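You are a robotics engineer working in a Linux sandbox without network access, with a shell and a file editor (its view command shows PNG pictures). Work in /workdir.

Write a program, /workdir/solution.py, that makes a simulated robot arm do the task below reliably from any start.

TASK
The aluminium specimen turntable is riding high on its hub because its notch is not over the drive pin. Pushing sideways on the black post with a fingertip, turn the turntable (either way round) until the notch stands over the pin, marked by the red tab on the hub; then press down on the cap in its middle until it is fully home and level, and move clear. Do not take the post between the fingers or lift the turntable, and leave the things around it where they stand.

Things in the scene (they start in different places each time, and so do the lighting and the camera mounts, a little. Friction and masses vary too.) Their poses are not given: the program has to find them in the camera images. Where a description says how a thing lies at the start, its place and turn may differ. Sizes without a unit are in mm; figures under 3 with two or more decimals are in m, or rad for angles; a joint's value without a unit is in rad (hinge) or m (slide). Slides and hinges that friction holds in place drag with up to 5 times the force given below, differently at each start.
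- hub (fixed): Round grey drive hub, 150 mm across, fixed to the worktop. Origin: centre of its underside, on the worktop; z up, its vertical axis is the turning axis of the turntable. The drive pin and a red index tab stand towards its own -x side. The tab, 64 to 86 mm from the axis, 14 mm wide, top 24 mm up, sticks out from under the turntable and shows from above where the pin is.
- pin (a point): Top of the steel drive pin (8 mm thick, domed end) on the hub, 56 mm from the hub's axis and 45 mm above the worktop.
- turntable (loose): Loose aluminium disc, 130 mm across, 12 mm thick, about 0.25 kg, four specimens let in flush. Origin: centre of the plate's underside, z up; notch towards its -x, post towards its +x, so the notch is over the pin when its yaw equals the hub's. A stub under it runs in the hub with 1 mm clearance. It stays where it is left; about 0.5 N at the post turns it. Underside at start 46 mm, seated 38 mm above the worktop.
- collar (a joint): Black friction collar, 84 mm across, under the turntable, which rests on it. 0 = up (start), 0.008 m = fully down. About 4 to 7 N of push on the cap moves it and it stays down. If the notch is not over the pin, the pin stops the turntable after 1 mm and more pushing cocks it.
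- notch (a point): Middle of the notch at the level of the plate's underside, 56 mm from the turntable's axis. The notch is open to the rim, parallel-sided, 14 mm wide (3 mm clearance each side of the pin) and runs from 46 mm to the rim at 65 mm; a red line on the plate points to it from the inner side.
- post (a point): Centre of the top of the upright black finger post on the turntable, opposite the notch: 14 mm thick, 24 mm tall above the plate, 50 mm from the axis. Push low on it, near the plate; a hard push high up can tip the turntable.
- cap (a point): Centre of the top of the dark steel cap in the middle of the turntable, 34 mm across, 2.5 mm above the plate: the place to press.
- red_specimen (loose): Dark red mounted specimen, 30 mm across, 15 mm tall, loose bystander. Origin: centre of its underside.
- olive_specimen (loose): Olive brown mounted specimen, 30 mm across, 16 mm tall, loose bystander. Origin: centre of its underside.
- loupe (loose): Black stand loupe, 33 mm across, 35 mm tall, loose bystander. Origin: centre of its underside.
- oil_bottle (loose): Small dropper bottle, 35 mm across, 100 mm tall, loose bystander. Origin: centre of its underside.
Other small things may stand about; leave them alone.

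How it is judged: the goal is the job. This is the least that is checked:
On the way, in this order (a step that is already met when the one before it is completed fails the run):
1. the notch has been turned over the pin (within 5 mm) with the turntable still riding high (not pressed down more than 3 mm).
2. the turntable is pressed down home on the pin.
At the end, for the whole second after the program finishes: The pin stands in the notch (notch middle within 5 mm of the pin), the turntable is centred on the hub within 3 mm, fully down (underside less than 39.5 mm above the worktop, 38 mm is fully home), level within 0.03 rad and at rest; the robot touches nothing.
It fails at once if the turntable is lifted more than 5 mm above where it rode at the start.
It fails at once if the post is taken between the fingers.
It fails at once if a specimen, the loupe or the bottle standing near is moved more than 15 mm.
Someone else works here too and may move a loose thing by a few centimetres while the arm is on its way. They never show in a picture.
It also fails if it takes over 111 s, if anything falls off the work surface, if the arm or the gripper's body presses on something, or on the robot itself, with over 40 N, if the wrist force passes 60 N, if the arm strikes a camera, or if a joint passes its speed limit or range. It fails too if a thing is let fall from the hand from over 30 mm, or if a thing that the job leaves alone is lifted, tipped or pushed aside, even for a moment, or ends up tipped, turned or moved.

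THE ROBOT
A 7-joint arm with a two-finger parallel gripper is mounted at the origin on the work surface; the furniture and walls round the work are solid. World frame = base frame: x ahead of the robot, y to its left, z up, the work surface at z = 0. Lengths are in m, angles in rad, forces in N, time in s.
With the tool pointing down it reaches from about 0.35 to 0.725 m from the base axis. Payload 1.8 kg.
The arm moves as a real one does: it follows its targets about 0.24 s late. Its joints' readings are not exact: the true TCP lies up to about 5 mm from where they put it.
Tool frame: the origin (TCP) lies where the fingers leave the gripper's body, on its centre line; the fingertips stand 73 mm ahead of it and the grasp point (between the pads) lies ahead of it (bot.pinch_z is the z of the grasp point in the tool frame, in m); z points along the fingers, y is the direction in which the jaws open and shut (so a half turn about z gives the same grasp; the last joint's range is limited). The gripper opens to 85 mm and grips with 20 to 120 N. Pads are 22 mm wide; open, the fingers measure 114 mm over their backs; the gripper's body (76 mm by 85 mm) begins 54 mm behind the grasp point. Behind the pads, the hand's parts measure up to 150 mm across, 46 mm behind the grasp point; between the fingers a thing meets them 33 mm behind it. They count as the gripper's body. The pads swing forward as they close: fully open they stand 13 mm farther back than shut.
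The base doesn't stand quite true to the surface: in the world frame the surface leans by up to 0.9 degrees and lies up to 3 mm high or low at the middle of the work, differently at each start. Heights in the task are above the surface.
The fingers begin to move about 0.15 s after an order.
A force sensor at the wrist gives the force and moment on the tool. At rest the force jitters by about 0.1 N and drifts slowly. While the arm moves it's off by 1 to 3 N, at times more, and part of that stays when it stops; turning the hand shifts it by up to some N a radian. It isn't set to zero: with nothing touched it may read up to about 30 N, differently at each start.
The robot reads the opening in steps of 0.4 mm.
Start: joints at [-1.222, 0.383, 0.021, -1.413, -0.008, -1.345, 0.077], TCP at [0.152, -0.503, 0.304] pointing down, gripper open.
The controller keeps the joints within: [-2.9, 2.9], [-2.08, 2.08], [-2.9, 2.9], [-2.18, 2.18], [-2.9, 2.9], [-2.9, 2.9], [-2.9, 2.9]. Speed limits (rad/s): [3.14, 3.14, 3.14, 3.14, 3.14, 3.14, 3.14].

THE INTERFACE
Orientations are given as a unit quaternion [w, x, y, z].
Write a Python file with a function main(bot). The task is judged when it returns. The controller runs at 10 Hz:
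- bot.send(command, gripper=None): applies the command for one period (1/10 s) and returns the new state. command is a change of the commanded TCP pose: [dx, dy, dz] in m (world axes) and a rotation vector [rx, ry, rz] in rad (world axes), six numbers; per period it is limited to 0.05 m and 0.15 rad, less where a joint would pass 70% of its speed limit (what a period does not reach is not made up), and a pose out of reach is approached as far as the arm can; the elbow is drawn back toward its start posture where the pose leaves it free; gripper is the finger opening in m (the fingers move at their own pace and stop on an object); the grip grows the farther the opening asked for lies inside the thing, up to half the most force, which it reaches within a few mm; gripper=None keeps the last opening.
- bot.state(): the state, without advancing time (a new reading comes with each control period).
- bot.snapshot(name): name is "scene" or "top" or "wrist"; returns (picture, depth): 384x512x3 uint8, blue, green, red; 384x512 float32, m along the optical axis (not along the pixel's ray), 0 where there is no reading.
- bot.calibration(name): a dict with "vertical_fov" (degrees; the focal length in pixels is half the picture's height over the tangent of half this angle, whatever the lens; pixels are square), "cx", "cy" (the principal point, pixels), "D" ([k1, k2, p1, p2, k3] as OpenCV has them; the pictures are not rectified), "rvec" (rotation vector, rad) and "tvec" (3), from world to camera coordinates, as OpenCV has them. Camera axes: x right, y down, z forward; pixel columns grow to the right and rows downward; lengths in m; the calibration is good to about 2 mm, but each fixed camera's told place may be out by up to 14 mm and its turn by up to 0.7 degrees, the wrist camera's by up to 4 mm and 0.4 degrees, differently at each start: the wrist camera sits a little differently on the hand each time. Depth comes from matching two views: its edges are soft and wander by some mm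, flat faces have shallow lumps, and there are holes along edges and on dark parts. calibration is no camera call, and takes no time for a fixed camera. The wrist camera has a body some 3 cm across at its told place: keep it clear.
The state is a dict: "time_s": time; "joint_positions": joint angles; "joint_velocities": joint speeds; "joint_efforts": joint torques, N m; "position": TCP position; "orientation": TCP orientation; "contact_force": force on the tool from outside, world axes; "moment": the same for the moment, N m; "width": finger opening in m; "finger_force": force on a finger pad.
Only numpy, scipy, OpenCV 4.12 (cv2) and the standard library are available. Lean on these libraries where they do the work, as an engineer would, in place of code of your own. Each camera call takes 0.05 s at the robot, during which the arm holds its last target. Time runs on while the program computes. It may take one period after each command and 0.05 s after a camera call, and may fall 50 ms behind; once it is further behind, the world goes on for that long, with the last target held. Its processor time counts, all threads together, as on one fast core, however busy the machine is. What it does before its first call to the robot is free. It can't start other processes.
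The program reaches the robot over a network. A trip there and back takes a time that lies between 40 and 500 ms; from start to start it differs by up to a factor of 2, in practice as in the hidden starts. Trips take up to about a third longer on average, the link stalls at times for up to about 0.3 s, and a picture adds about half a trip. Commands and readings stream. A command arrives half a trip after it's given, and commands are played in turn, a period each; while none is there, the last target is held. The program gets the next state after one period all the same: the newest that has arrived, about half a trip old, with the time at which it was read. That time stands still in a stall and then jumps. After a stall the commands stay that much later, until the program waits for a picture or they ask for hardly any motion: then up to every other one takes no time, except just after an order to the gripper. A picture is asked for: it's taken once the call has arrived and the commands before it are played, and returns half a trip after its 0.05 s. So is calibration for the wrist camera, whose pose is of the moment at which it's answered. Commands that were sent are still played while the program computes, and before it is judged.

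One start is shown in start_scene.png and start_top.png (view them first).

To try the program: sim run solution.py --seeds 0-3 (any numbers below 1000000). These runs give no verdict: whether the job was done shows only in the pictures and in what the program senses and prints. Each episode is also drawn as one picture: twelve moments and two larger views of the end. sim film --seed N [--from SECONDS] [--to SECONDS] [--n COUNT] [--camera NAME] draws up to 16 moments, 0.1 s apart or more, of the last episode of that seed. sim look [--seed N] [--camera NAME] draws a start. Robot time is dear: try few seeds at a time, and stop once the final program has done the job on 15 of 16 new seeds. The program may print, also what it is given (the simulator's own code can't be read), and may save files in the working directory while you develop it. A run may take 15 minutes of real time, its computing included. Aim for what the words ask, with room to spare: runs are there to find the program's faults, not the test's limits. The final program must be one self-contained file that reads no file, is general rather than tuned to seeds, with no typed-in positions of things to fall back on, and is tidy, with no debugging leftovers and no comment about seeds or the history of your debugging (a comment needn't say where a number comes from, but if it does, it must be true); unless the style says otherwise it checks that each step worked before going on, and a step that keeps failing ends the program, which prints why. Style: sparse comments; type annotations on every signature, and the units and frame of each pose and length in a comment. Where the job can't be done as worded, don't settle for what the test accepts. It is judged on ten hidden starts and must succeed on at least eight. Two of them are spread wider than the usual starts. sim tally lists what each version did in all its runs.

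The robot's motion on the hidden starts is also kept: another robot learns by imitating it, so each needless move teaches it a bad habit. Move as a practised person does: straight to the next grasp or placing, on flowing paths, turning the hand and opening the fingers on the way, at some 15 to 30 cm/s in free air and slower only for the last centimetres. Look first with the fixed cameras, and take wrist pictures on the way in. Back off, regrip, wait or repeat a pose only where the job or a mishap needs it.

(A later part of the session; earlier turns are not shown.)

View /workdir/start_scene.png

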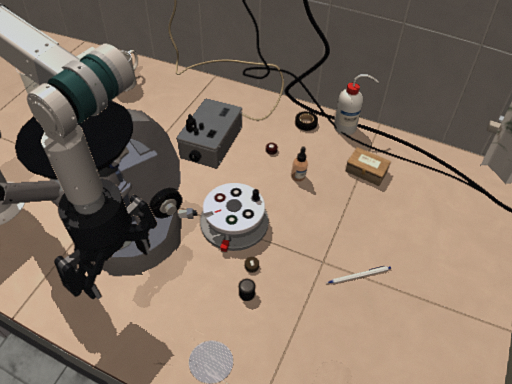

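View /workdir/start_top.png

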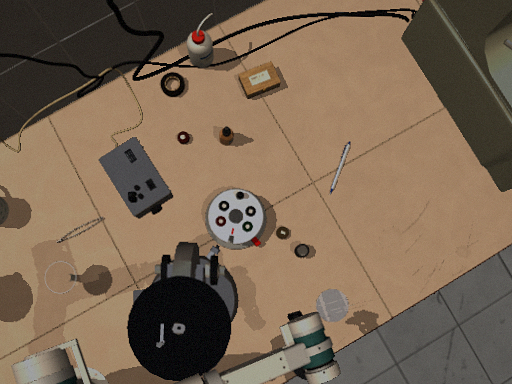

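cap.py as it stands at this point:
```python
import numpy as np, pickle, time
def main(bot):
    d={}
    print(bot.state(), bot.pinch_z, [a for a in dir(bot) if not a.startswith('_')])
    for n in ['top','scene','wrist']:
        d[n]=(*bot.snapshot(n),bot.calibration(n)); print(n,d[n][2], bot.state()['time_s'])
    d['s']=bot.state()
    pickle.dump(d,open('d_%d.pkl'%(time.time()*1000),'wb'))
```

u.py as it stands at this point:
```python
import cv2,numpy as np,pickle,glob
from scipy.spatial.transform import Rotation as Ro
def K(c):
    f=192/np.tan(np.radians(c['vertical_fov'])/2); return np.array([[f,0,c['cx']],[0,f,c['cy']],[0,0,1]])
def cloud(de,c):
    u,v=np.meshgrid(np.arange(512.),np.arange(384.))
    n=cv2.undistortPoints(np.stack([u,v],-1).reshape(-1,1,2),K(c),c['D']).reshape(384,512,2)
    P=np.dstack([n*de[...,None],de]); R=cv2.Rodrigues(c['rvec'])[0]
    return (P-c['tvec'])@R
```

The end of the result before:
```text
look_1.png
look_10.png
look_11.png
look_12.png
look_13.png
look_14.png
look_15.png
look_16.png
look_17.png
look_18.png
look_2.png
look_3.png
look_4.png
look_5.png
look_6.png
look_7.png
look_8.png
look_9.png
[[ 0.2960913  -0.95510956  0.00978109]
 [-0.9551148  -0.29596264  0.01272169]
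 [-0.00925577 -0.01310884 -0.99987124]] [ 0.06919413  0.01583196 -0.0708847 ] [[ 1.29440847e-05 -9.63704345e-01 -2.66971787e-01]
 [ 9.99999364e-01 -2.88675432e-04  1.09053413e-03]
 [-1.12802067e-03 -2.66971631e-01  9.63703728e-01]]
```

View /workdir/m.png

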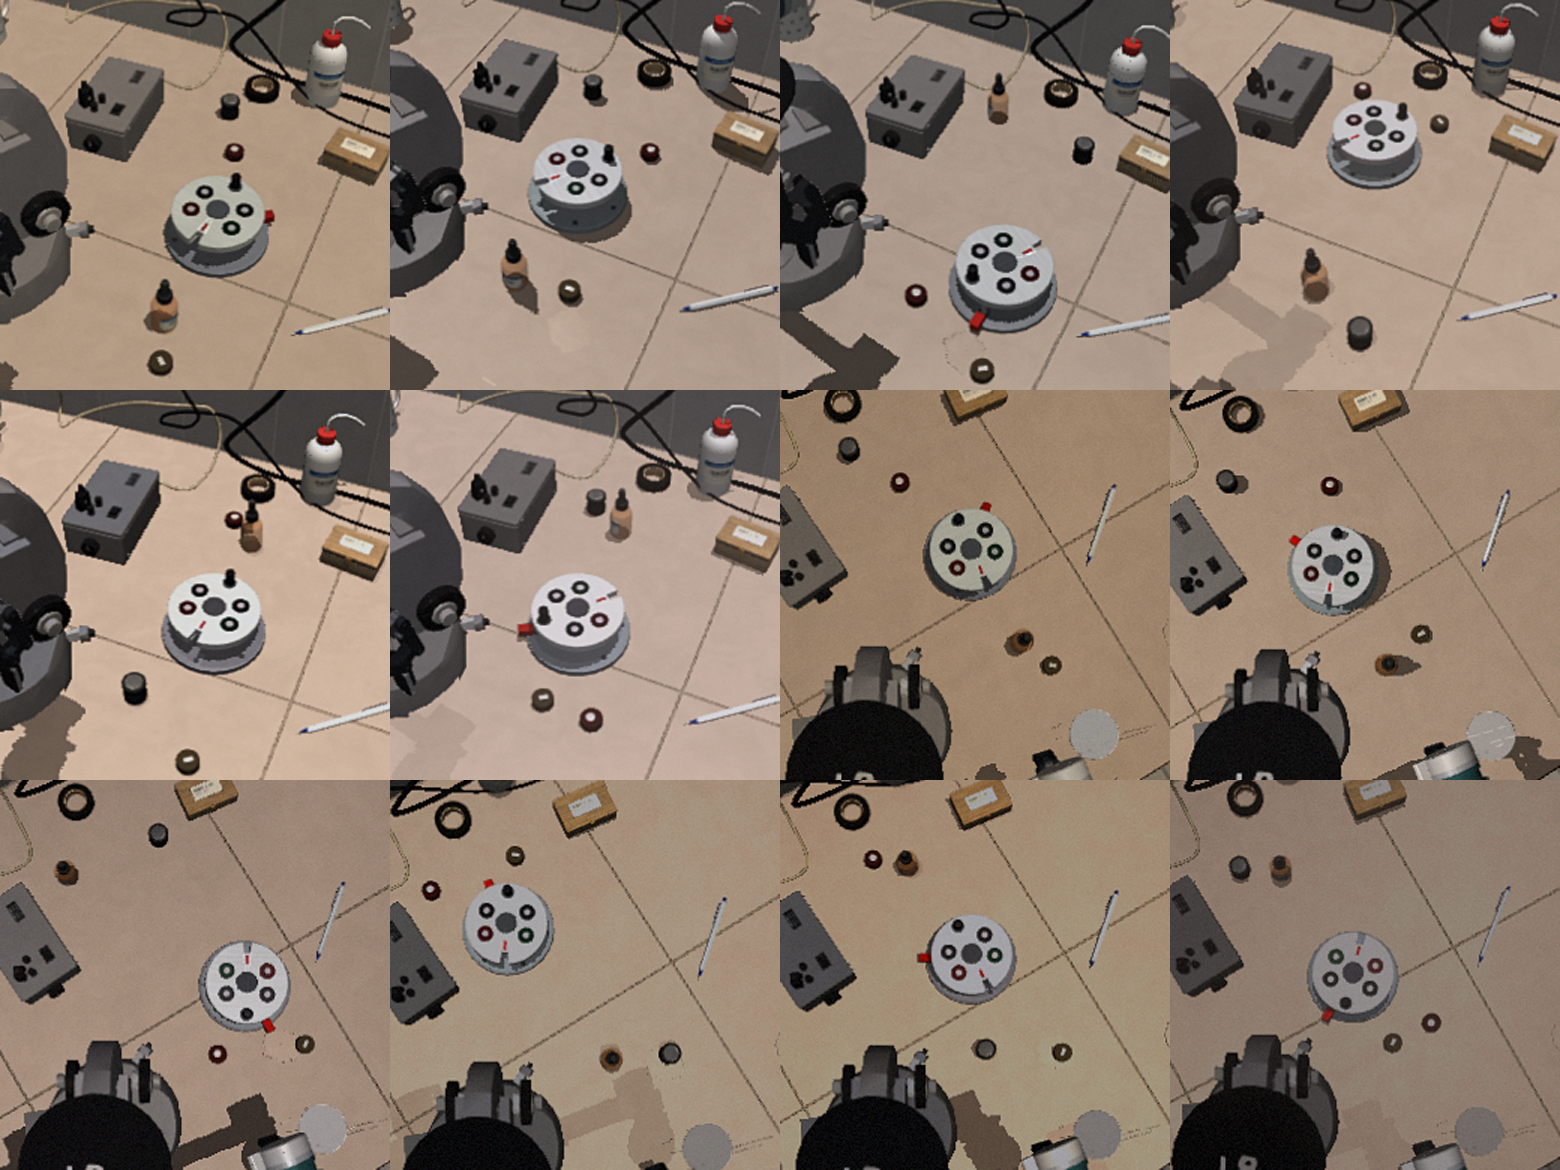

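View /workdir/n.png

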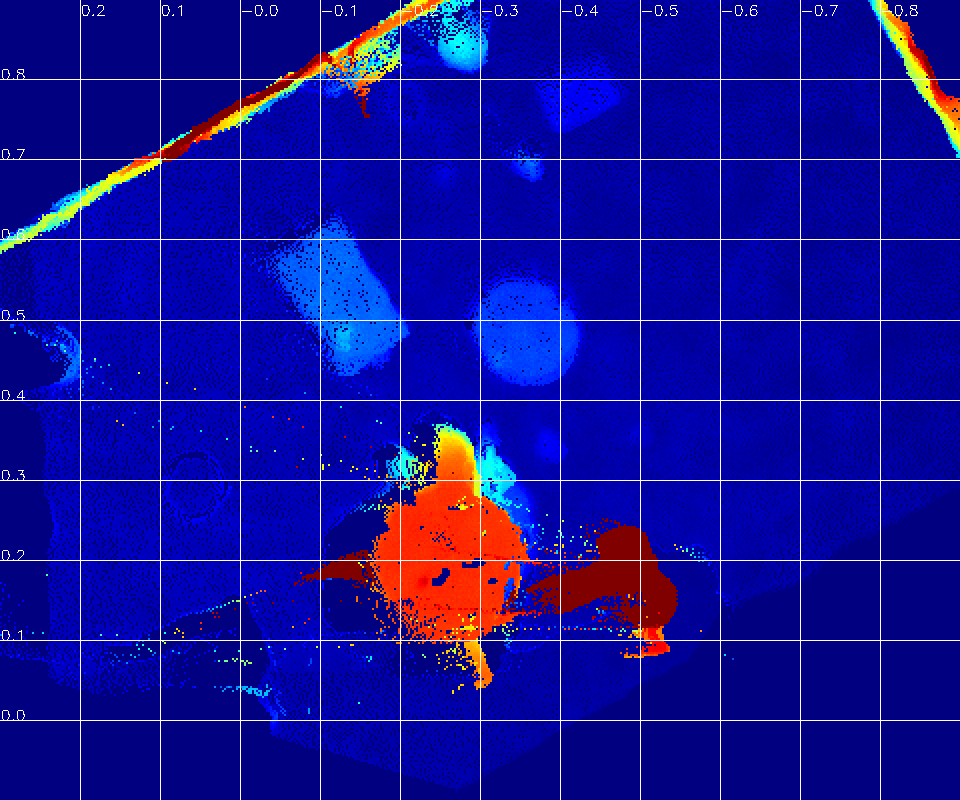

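```bash
cd /workdir; cat > cap.py <<'E'
import numpy as np, pickle, time, cv2
from scipy.spatial.transform import Rotation as Ro
def K(c):
    f=192/np.tan(np.radians(c['vertical_fov'])/2); return np.array([[f,0,c['cx']],[0,f,c['cy']],[0,0,1]])
def main(bot):
    d={}; log=[]
    for n in ['top','scene']:
        d[n]=(*bot.snapshot(n),bot.calibration(n))
    im,de,c=d['top']
    X,Y=np.meshgrid(np.arange(.3,.7,.002),np.arange(-.6,-.15,.002))
    P=np.dstack([X,Y,X*0+.058])
    uv=cv2.projectPoints(P.reshape(-1,3),c['rvec'],c['tvec'],K(c),c['D'])[0].reshape(*X.shape,2).astype('f4')
    o=cv2.remap(im,uv,None,1)[...,0].astype('f4')
    r=np.hypot(*np.meshgrid(np.arange(-40,41),np.arange(-40,41)))*2
    T=((r<65)&(r>17)).astype('f4')
    m=cv2.matchTemplate(o,T,cv2.TM_CCOEFF_NORMED); _,sc,_,(j,i)=cv2.minMaxLoc(m)
    C=P[i+40,j+40]; print(C,sc)
    s=bot.state(); cur=[s['position'].copy(),Ro.from_quat(np.roll(s['orientation'],-1))]
    def go(p,yaw,n,g=0.0,hold=8):
        R=Ro.from_euler('z',yaw)*Ro.from_euler('x',np.pi)
        dp=p-cur[0]; dr=(R*cur[1].inv()).as_rotvec(); t=np.linspace(0,1,n+1); w=np.diff(t**3*(10-15*t+6*t*t))
        for k in list(w)+[0]*hold:
            s=bot.send(np.r_[dp*k,dr*k],g); cur[0]=cur[0]+dp*k; log.append((cur[0].copy(),s))
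        cur[1]=R
    def shot(k):
        t0=bot.state()['time_s']
        d[k]=(*bot.snapshot('wrist'),bot.calibration('wrist'),bot.state()); print(k,t0,bot.state()['time_s'],bot.state()['position']-cur[0])
    yaw=np.arctan2(C[1],C[0]); x=np.array([np.cos(yaw),np.sin(yaw),0])
    go(C-x*0.02+[0,0,.073+.13],yaw,25); shot('w0')
    go(C+[0,0,.073+.04],yaw,10); shot('w1')
    d['scene1']=(*bot.snapshot('scene'),bot.calibration('scene'))
    go(C+[0,0,.073+.04],yaw+1.2,15); shot('w2')
    d['scene2']=(*bot.snapshot('scene'),bot.calibration('scene'))
    d['log']=log; d['C']=C
    pickle.dump(d,open('e_%d.pkl'%(time.time()*1000),'wb'))
E
sim run cap.py --seeds 0-1; python3 -c "
from u import *
rows=[]
for f in sorted(glob.glob('e_*.pkl')):
    d=pickle.load(open(f,'rb')); rows.append(np.hstack([d[k][0] for k in ['w0','w1','w2']]))
    dd=[]
    for k in ['w0','w1','w2']:
        z=cloud(d[k][1],d[k][2])[...,2]; v=cv2.applyColorMap(np.clip((z+.01)/.13*255,0,255).astype('u1'),cv2.COLORMAP_JET); v[d[k][1]==0]=0; dd.append(v)
        s=d[k][3]; Rt=Ro.from_quat(np.roll(s['orientation'],-1)).as_matrix(); c=d[k][2]; R=cv2.Rodrigues(c['rvec'])[0]
        print(Rt.T@(-R.T@c['tvec']-s['position']), Ro.from_matrix(Rt.T@R.T).as_rotvec(), c['vertical_fov'])
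    rows.append(np.hstack(dd))
cv2.imwrite('m.png',np.vstack(rows))
np.set_printoptions(precision=2,suppress=True,linewidth=200)
for p,s in d['log']: print('%.2f'%s['time_s'],p*1e3,(s['position']-p)*1e3,s['contact_force'],s['width'],s['joint_positions'])
"
```

View /workdir/m.png

```text
seed 0: ran (12.52 s)
  peaks (forces smoothed over 0.04 s; joint_speed as a share of its limit): {'wrist_N': 1.27, 'joint_speed': 0.41}
  printed:
    [ 0.492 -0.358  0.058] 0.5156964063644409
    w0 4.0333 4.7333 [-0.0053625  -0.00210018  0.00491427]
    w1 6.5333 7.25 [-0.00586615 -0.00175222  0.00431934]
    w2 9.9833 10.675 [-0.00472033 -0.00122697  0.00629186]
seed 1: ran (11.74 s)
  peaks (forces smoothed over 0.04 s; joint_speed as a share of its limit): {'wrist_N': 1.01, 'joint_speed': 0.41}
  printed:
    [ 0.506 -0.39   0.058] 0.384319007396698
    w0 3.875 4.45 [-0.00235469 -0.00039372  0.00033037]
    w1 6.25 6.8 [-2.98085121e-03  4.06308586e-05 -5.18546025e-04]
    w2 9.4417 9.9917 [-0.00181755  0.00010235  0.00152903]
seed 0 drawn, picture: /workdir/pics/film_3_0.png
seed 1 drawn, picture: /workdir/pics/film_3_1.png
2 run
[ 0.06918878  0.01583938 -0.07088159] [-0.21305339 -0.21127452  1.56051532] 49.66145427370051
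[ 0.06919505  0.01583605 -0.07088845] [-0.21301276 -0.21124921  1.56051737] 49.66145427370051
[ 0.06913919  0.01585606 -0.07086565] [-0.21308948 -0.2113267   1.56059146] 49.66145427370051
[ 0.06919419  0.01583523 -0.07088521] [-0.21302253 -0.2112508   1.5605194 ] 49.66145427370051
[ 0.06919318  0.01583323 -0.07088341] [-0.21302828 -0.21125566  1.56050457] 49.66145427370051
[ 0.06924337  0.01581853 -0.07089407] [-0.21267262 -0.21114783  1.56065828] 49.66145427370051
0.83 [ 157.53 -500.29  298.95] [-0.17 -0.09  0.02] [ 3.21  5.49 -8.98] 0.085275 [-1.22  0.39  0.03 -1.42  0.   -1.34  0.07]
0.93 [ 158.78 -499.68  298.8 ] [-1.43 -0.69  0.17] [ 3.23  5.59 -9.16] 0.085275 [-1.22  0.39  0.03 -1.42  0.   -1.34  0.07]
1.03 [ 161.9  -498.17  298.43] [-4.55 -2.2   0.53] [ 3.28  5.62 -9.01] 0.085275 [-1.22  0.39  0.03 -1.42  0.   -1.34  0.07]
1.13 [ 167.46 -495.48  297.77] [-10.09  -4.89   1.2 ] [ 3.33  5.64 -9.08] 0.085275 [-1.22  0.39  0.03 -1.42  0.   -1.34  0.07]
1.22 [ 175.79 -491.45  296.77] [-18.42  -8.92   2.18] [ 3.32  5.56 -9.21] 0.075421 [-1.22  0.39  0.03 -1.42  0.   -1.34  0.07]
1.33 [ 187.04 -486.    295.43] [-30.32 -14.71   3.75] [ 2.94  5.58 -9.23] 0.059123999999999996 [-1.22  0.39  0.03 -1.42 -0.   -1.34  0.07]
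1.43 [ 201.18 -479.16  293.75] [-44.54 -21.47   6.74] [ 3.2   5.46 -9.16] 0.043964 [-1.22  0.39  0.03 -1.42 -0.   -1.34  0.08]
1.53 [ 218.02 -471.01  291.74] [-60.5  -29.42  10.29] [ 3.01  5.67 -9.1 ] 0.028046 [-1.21  0.38  0.03 -1.42 -0.01 -1.34  0.08]
1.62 [ 237.25 -461.7   289.44] [-75.46 -36.21  12.68] [ 2.83  5.92 -8.54] 0.013644 [-1.21  0.38  0.03 -1.42 -0.01 -1.34  0.08]
1.73 [ 258.44 -451.45  286.92] [-86.31 -41.48  14.27] [ 3.3   5.96 -9.19] 0.000379 [-1.19  0.38  0.03 -1.43 -0.01 -1.33  0.08]
1.83 [ 281.1  -440.48  284.22] [-97.43 -47.    15.82] [ 2.72  5.63 -9.09] 0.0 [-1.17  0.37  0.04 -1.44 -0.02 -1.33  0.09]
1.93 [ 304.65 -429.08  281.41] [-106.27  -51.47   16.97] [ 3.53  5.69 -8.83] 0.0 [-1.14  0.37  0.05 -1.45 -0.02 -1.32  0.09]
2.03 [ 328.52 -417.53  278.56] [-113.34  -55.09   17.87] [ 3.42  5.94 -8.95] 0.0 [-1.12  0.37  0.06 -1.46 -0.03 -1.32  0.1 ]
2.13 [ 352.07 -406.13  275.75] [-117.78  -57.41   18.42] [ 2.34  5.74 -8.7 ] 0.0 [-1.09  0.37  0.08 -1.46 -0.03 -1.31  0.11]
2.23 [ 374.73 -395.16  273.05] [-119.64  -58.3    19.29] [ 2.52  6.02 -8.93] 0.0 [-1.05  0.37  0.09 -1.47 -0.04 -1.3   0.11]
2.32 [ 395.92 -384.91  270.53] [-122.56  -59.5    21.14] [ 2.37  6.58 -7.78] 0.0 [-1.02  0.37  0.1  -1.47 -0.04 -1.3   0.12]
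2.43 [ 415.15 -375.6   268.23] [-115.6   -55.06   20.24] [ 2.97  5.75 -9.68] 0.0 [-0.98  0.37  0.12 -1.47 -0.05 -1.3   0.13]
2.53 [ 431.99 -367.45  266.23] [-110.1   -50.27   17.96] [ 0.81  5.54 -9.08] 0.0 [-0.94  0.38  0.14 -1.47 -0.06 -1.29  0.14]
2.63 [ 446.13 -360.61  264.54] [-101.04  -45.26   16.81] [ 2.31  5.36 -9.1 ] 0.0 [-0.9   0.39  0.15 -1.46 -0.07 -1.29  0.14]
2.73 [ 457.38 -355.16  263.2 ] [-88.75 -38.53  15.5 ] [  3.22   6.43 -10.09] 0.0 [-0.86  0.41  0.17 -1.45 -0.08 -1.29  0.15]
2.83 [ 465.71 -351.13  262.21] [-76.42 -32.86  14.05] [ 2.5   6.16 -9.05] 0.0 [-0.83  0.42  0.18 -1.43 -0.09 -1.29  0.15]
2.93 [ 471.27 -348.44  261.54] [-63.08 -26.31  12.5 ] [ 2.55  6.39 -9.03] 0.0 [-0.8   0.44  0.19 -1.41 -0.09 -1.3   0.16]
3.03 [ 474.39 -346.93  261.17] [-49.71 -21.11  10.85] [ 2.71  5.16 -8.31] 0.0 [-0.78  0.46  0.2  -1.39 -0.1  -1.3   0.16]
3.13 [ 475.64 -346.33  261.02] [-37.39 -16.26   9.11] [ 2.13  5.62 -9.28] 0.0 [-0.76  0.47  0.21 -1.37 -0.11 -1.3   0.16]
3.23 [ 475.83 -346.23  261.  ] [-26.53 -11.61   7.55] [ 2.55  5.31 -9.46] 0.0 [-0.74  0.48  0.21 -1.36 -0.11 -1.31  0.16]
3.32 [ 475.83 -346.23  261.  ] [-19.54  -8.65   6.6 ] [ 2.59  4.82 -9.29] 0.0 [-0.73  0.49  0.21 -1.35 -0.12 -1.31  0.15]
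3.43 [ 475.83 -346.23  261.  ] [-12.31  -5.29   5.71] [ 1.96  5.53 -8.83] 0.0 [-0.71  0.5   0.21 -1.33 -0.12 -1.31  0.15]
3.53 [ 475.83 -346.23  261.  ] [-8.06 -2.78  5.22] [ 2.48  6.08 -9.55] 0.0 [-0.7   0.51  0.21 -1.33 -0.12 -1.31  0.15]
3.63 [ 475.83 -346.23  261.  ] [-6.81 -2.94  5.16] [ 1.68  5.4  -9.59] 0.0 [-0.7   0.51  0.2  -1.32 -0.12 -1.31  0.15]
3.73 [ 475.83 -346.23  261.  ] [-6.19 -2.74  5.07] [ 1.62  5.47 -9.26] 0.0 [-0.69  0.51  0.2  -1.32 -0.12 -1.31  0.15]
3.83 [ 475.83 -346.23  261.  ] [-5.72 -2.44  4.99] [ 1.86  5.48 -9.25] 0.0 [-0.69  0.51  0.19 -1.32 -0.11 -1.31  0.14]
3.93 [ 475.83 -346.23  261.  ] [-5.58 -2.41  4.97] [ 1.8   5.52 -9.5 ] 0.0 [-0.69  0.51  0.19 -1.32 -0.11 -1.31  0.14]
4.03 [ 475.83 -346.23  261.  ] [-5.45 -2.27  4.95] [ 1.75  5.62 -9.12] 0.0 [-0.68  0.51  0.18 -1.32 -0.11 -1.31  0.14]
4.83 [ 475.97 -346.33  260.23] [-5.5  -2.    5.68] [ 1.86  5.5  -9.18] 0.0 [-0.67  0.52  0.16 -1.31 -0.1  -1.31  0.13]
4.93 [ 476.76 -346.91  255.79] [-6.31 -1.43 10.13] [ 1.93  5.63 -9.23] 0.0 [-0.67  0.52  0.16 -1.31 -0.1  -1.31  0.13]
5.03 [ 478.47 -348.15  246.32] [-8.   -0.19 19.59] [ 1.9   5.54 -9.24] 0.0 [-0.67  0.52  0.16 -1.31 -0.1  -1.31  0.13]
5.12 [ 480.96 -349.97  232.43] [-10.51   1.62  33.47] [ 1.84  5.54 -9.16] 0.0 [-0.67  0.52  0.16 -1.31 -0.09 -1.31  0.13]
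5.23 [ 483.91 -352.12  216.  ] [-13.47   3.73  49.42] [ 1.8   5.41 -9.03] 0.0 [-0.67  0.52  0.16 -1.31 -0.09 -1.31  0.13]
5.33 [ 486.87 -354.26  199.57] [-15.46   5.2   64.32] [ 1.89  5.69 -9.25] 0.0 [-0.66  0.52  0.15 -1.31 -0.09 -1.31  0.13]
5.43 [ 489.36 -356.08  185.68] [-15.75   5.3   73.56] [ 2.07  5.43 -8.41] 0.0 [-0.66  0.53  0.15 -1.31 -0.09 -1.29  0.13]
5.53 [ 491.06 -357.32  176.21] [-16.13   5.73  73.79] [ 1.86  5.35 -8.21] 0.0 [-0.66  0.54  0.14 -1.32 -0.09 -1.28  0.13]
5.63 [ 491.86 -357.9   171.77] [-14.75   4.87  63.64] [ 1.38  5.92 -8.84] 0.0 [-0.66  0.56  0.14 -1.33 -0.09 -1.25  0.13]
5.73 [ 492. -358.  171.] [-12.49   3.36  49.29] [ 2.67  5.19 -8.19] 0.0 [-0.65  0.57  0.13 -1.35 -0.09 -1.22  0.13]
5.83 [ 492. -358.  171.] [-10.07   1.81  34.67] [ 2.34  5.14 -9.45] 0.0 [-0.65  0.59  0.13 -1.35 -0.09 -1.19  0.13]
5.93 [ 492. -358.  171.] [-8.13  0.29 22.5 ] [ 2.71  5.75 -8.94] 0.0 [-0.65  0.61  0.13 -1.36 -0.09 -1.17  0.13]
6.02 [ 492. -358.  171.] [-6.99 -0.71 15.18] [ 2.05  5.78 -9.21] 0.0 [-0.65  0.62  0.12 -1.37 -0.09 -1.15  0.13]
6.13 [ 492. -358.  171.] [-6.05 -1.65  9.32] [ 1.83  5.53 -9.32] 0.0 [-0.64  0.63  0.12 -1.37 -0.09 -1.14  0.13]
6.23 [ 492. -358.  171.] [-5.74 -2.24  7.1 ] [ 1.89  5.34 -9.04] 0.0 [-0.64  0.63  0.12 -1.37 -0.09 -1.14  0.13]
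6.33 [ 492. -358.  171.] [-5.47 -2.23  6.02] [ 2.05  5.49 -9.02] 0.0 [-0.64  0.63  0.11 -1.37 -0.09 -1.13  0.13]
6.43 [ 492. -358.  171.] [-5.44 -2.16  5.42] [ 1.99  5.55 -9.04] 0.0 [-0.64  0.64  0.11 -1.37 -0.09 -1.13  0.12]
6.53 [ 492. -358.  171.] [-5.52 -2.07  5.03] [ 1.99  5.45 -8.9 ] 0.0 [-0.64  0.64  0.11 -1.37 -0.09 -1.13  0.12]
7.78 [ 492. -358.  171.] [-5.34 -2.12  4.89] [ 2.14  5.67 -9.17] 0.0 [-0.63  0.64  0.1  -1.37 -0.08 -1.13  0.12]
7.88 [ 492. -358.  171.] [-5.32 -2.12  4.9 ] [ 2.13  5.44 -9.11] 0.0 [-0.63  0.64  0.1  -1.37 -0.08 -1.13  0.12]
7.98 [ 492. -358.  171.] [-5.32 -2.13  4.9 ] [ 2.23  5.61 -9.3 ] 0.0 [-0.63  0.64  0.1  -1.37 -0.08 -1.13  0.12]
8.08 [ 492. -358.  171.] [-5.29 -2.12  4.91] [ 2.25  5.66 -9.19] 0.0 [-0.63  0.64  0.1  -1.37 -0.08 -1.13  0.12]
8.18 [ 492. -358.  171.] [-5.29 -2.1   4.93] [ 2.16  5.64 -9.15] 0.0 [-0.63  0.64  0.1  -1.37 -0.08 -1.13  0.11]
8.28 [ 492. -358.  171.] [-5.2  -2.14  4.93] [ 2.21  5.54 -9.23] 0.0 [-0.63  0.64  0.1  -1.37 -0.08 -1.13  0.1 ]
8.38 [ 492. -358.  171.] [-4.7  -2.23  4.86] [ 1.63  5.4  -8.8 ] 0.0 [-0.63  0.64  0.1  -1.37 -0.08 -1.13  0.07]
8.47 [ 492. -358.  171.] [-3.95 -2.54  4.75] [ 1.44  5.37 -9.06] 0.0 [-0.64  0.64  0.11 -1.37 -0.09 -1.13  0.03]
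8.58 [ 492. -358.  171.] [-3.24 -3.07  3.88] [ 1.78  5.38 -9.65] 0.0 [-0.65  0.64  0.13 -1.37 -0.1  -1.13 -0.06]
8.68 [ 492. -358.  171.] [-3.28 -2.96  3.25] [ 1.61  4.87 -9.5 ] 0.0 [-0.66  0.64  0.15 -1.37 -0.11 -1.13 -0.15]
8.78 [ 492. -358.  171.] [-3.36 -3.08  3.15] [ 2.33  5.17 -9.12] 0.0 [-0.68  0.63  0.17 -1.38 -0.12 -1.13 -0.27]
8.88 [ 492. -358.  171.] [-3.4  -3.12  3.1 ] [ 1.03  4.86 -9.4 ] 0.0 [-0.7   0.63  0.2  -1.39 -0.14 -1.13 -0.39]
8.97 [ 492. -358.  171.] [-3.46 -3.2   3.1 ] [ 1.    3.91 -8.46] 0.0 [-0.71  0.63  0.23 -1.39 -0.15 -1.13 -0.51]
9.08 [ 492. -358.  171.] [-3.51 -3.28  3.1 ] [ 0.3   3.89 -8.64] 0.0 [-0.73  0.62  0.25 -1.4  -0.17 -1.13 -0.65]
9.18 [ 492. -358.  171.] [-3.48 -3.36  3.13] [ 0.9   4.03 -9.02] 0.0 [-0.74  0.62  0.27 -1.4  -0.17 -1.13 -0.75]
9.28 [ 492. -358.  171.] [-3.43 -3.46  3.17] [ 1.05  3.83 -8.98] 0.0 [-0.75  0.62  0.29 -1.4  -0.18 -1.13 -0.85]
9.38 [ 492. -358.  171.] [-3.52 -3.66  3.19] [ 1.02  3.83 -8.96] 0.0 [-0.76  0.62  0.29 -1.4  -0.19 -1.13 -0.91]
9.45 [ 492. -358.  171.] [-3.82 -4.01  3.21] [ 0.95  3.86 -8.87] 0.0 [-0.76  0.62  0.29 -1.4  -0.19 -1.13 -0.95]
9.57 [ 492. -358.  171.] [-4.89 -5.08  3.21] [ 1.24  3.56 -9.33] 0.0 [-0.76  0.62  0.29 -1.4  -0.18 -1.13 -0.98]
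9.69 [ 492. -358.  171.] [-6.44 -5.97  3.99] [ 1.17  3.47 -9.05] 0.0 [-0.76  0.62  0.28 -1.4  -0.18 -1.13 -1.  ]
9.78 [ 492. -358.  171.] [-6.87 -5.37  4.22] [ 0.88  3.64 -9.23] 0.0 [-0.75  0.62  0.27 -1.41 -0.17 -1.13 -1.01]
9.88 [ 492. -358.  171.] [-6.67 -4.2   4.39] [ 0.83  3.34 -9.14] 0.0 [-0.75  0.62  0.27 -1.41 -0.17 -1.13 -1.01]
9.98 [ 492. -358.  171.] [-6.17 -2.51  4.23] [ 0.6   3.54 -9.15] 0.0 [-0.74  0.62  0.26 -1.41 -0.17 -1.13 -1.02]
```

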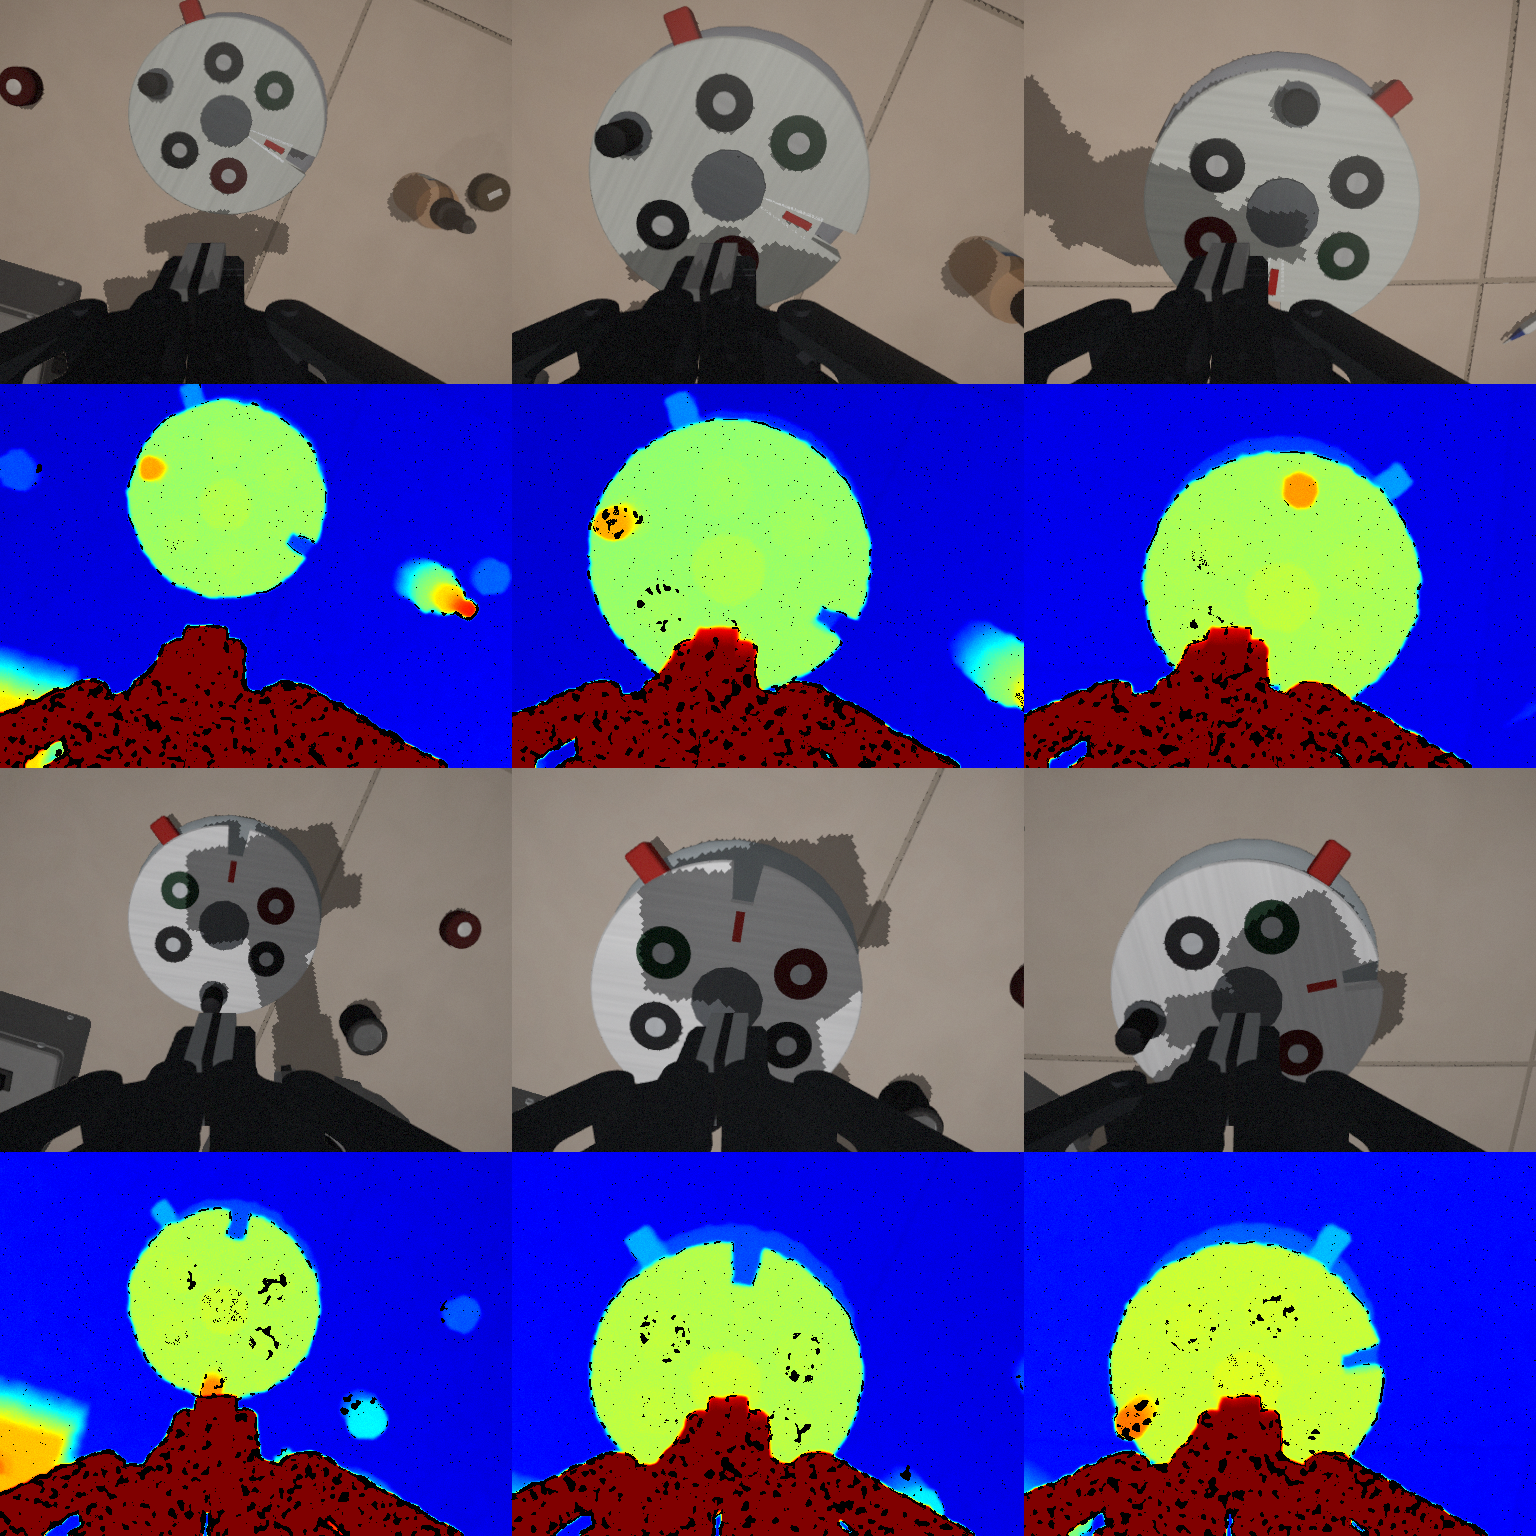

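```bash
cd /workdir; python3 -c "
from u import *
rows=[]; r2=[]
for f in sorted(glob.glob('e_*.pkl')):
    d=pickle.load(open(f,'rb')); 
    im,de,c,s=d['w0']; P=cloud(de,c); C=d['C']
    m=(np.hypot(P[...,0]-C[0],P[...,1]-C[1])<.05)&(abs(P[...,2]-.058)<.012); z=np.median(P[m,2])
    t=(de>0)&(abs(P[...,2])<.012); A=np.c_[P[t,:2]-C[:2],np.ones(t.sum())]; print(z,np.linalg.lstsq(A,P[t,2])[0])
    X,Y=np.meshgrid(np.arange(-400,400)*.00025+C[0],-np.arange(-400,400)*.00025+C[1])
    uv=cv2.projectPoints(np.dstack([X,Y,X*0+z]).reshape(-1,3),c['rvec'],c['tvec'],K(c),c['D'])[0].reshape(800,800,2).astype('f4')
    rows.append(cv2.remap(im,uv,None,2))
    Rt=Ro.from_quat(np.roll(s['orientation'],-1)).as_matrix(); Q=(P-s['position'])@Rt*1e3
    Q=Q[(de>0)&(Q[...,2]<90)]
    v=np.full((400,800,3),255,'u1')
    for q in Q: 
        cv2.circle(v,(int(q[1]*3+250),int(q[2]*3+120)),0,(0,0,0)); 
        if abs(q[1])<20: cv2.circle(v,(int(q[0]*3+650),int(q[2]*3+120)),0,(0,0,255))
    for zz in range(-30,90,10): cv2.line(v,(0,zz*3+120),(800,zz*3+120),(200,200,0)); cv2.putText(v,str(zz),(0,zz*3+120),0,.4,0)
    r2.append(v)
    for zz in range(20,78,3):
        q=Q[(abs(Q[:,2]-zz)<1.5)]
        if len(q)>5: print(zz,len(q),np.percentile(q[:,1],[2,98]).round(1),np.median(q[:,0]).round(1))
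r3=[cv2.resize(cv2.convertScaleAbs(pickle.load(open(f,'rb'))[k][0][y:y+100,x:x+200],alpha=2.5),None,fx=4,fy=4,interpolation=2) for k,x,y in [('w0',110,225)] for f in sorted(glob.glob('e_*.pkl'))]
cv2.imwrite('m.png',np.vstack([np.hstack(rows),np.hstack(r2),np.hstack(r3)]))
"
```

View /workdir/m.png

View /workdir/pics/film_3_0.png

```text
0.05972726207801962 [-0.01074601  0.00160678  0.00280782]
20 1743 [-34.   32.1] 11.8
23 1395 [-37.2  31.8] 10.6
26 879 [-41.3  30.7] 11.7
29 500 [-40.5  36.4] 9.4
32 554 [-37.1  32.6] 8.9
35 360 [-49.6  35.8] 11.2
38 285 [-52.1  34.6] 11.0
41 320 [-26.3  41.6] 10.7
44 370 [-40.4  33.1] 9.6
47 371 [-21.4  10.8] 10.0
50 335 [-22.1  14.6] 9.8
53 336 [-24.2  10.9] 10.3
56 280 [-16.4  10.8] 10.5
59 222 [-31.6  14. ] 10.6
62 147 [-46.4  36.1] 10.7
65 72 [-40.2  19.6] 8.6
68 48 [-48.9  11. ] 7.9
71 36 [-42.1  12.7] 3.0
74 27 [-30.3  24.3] 2.5
77 18 [-66.6  65.4] 1.0
0.06270416156807676 [0.00284886 0.01348235 0.0053804 ]
20 1667 [-32.2  35. ] 11.1
23 1404 [-32.2  35.2] 10.5
26 823 [-38.4  37.2] 10.3
29 496 [-36.   37.8] 7.6
32 651 [-31.8  34. ] 7.0
35 393 [-37.3  38.3] 10.1
38 315 [-40.1  40.3] 10.3
41 337 [-41.   37.9] 9.8
44 302 [-42.5  35.9] 9.9
47 323 [-25.7  28.2] 9.4
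50 319 [-43.7  17.9] 7.0
53 327 [-27.   32.5] 6.9
56 287 [-25.5  28.5] 9.3
59 228 [-48.3  25.1] 10.0
62 164 [-41.   39.8] 10.2
65 82 [-32.7  18.4] 8.1
68 43 [-43.7  33. ] 3.0
71 41 [-16.9  21.8] 5.4
74 29 [-15.4  55.6] 1.2
77 19 [-16.5  65.5] 0.4
```

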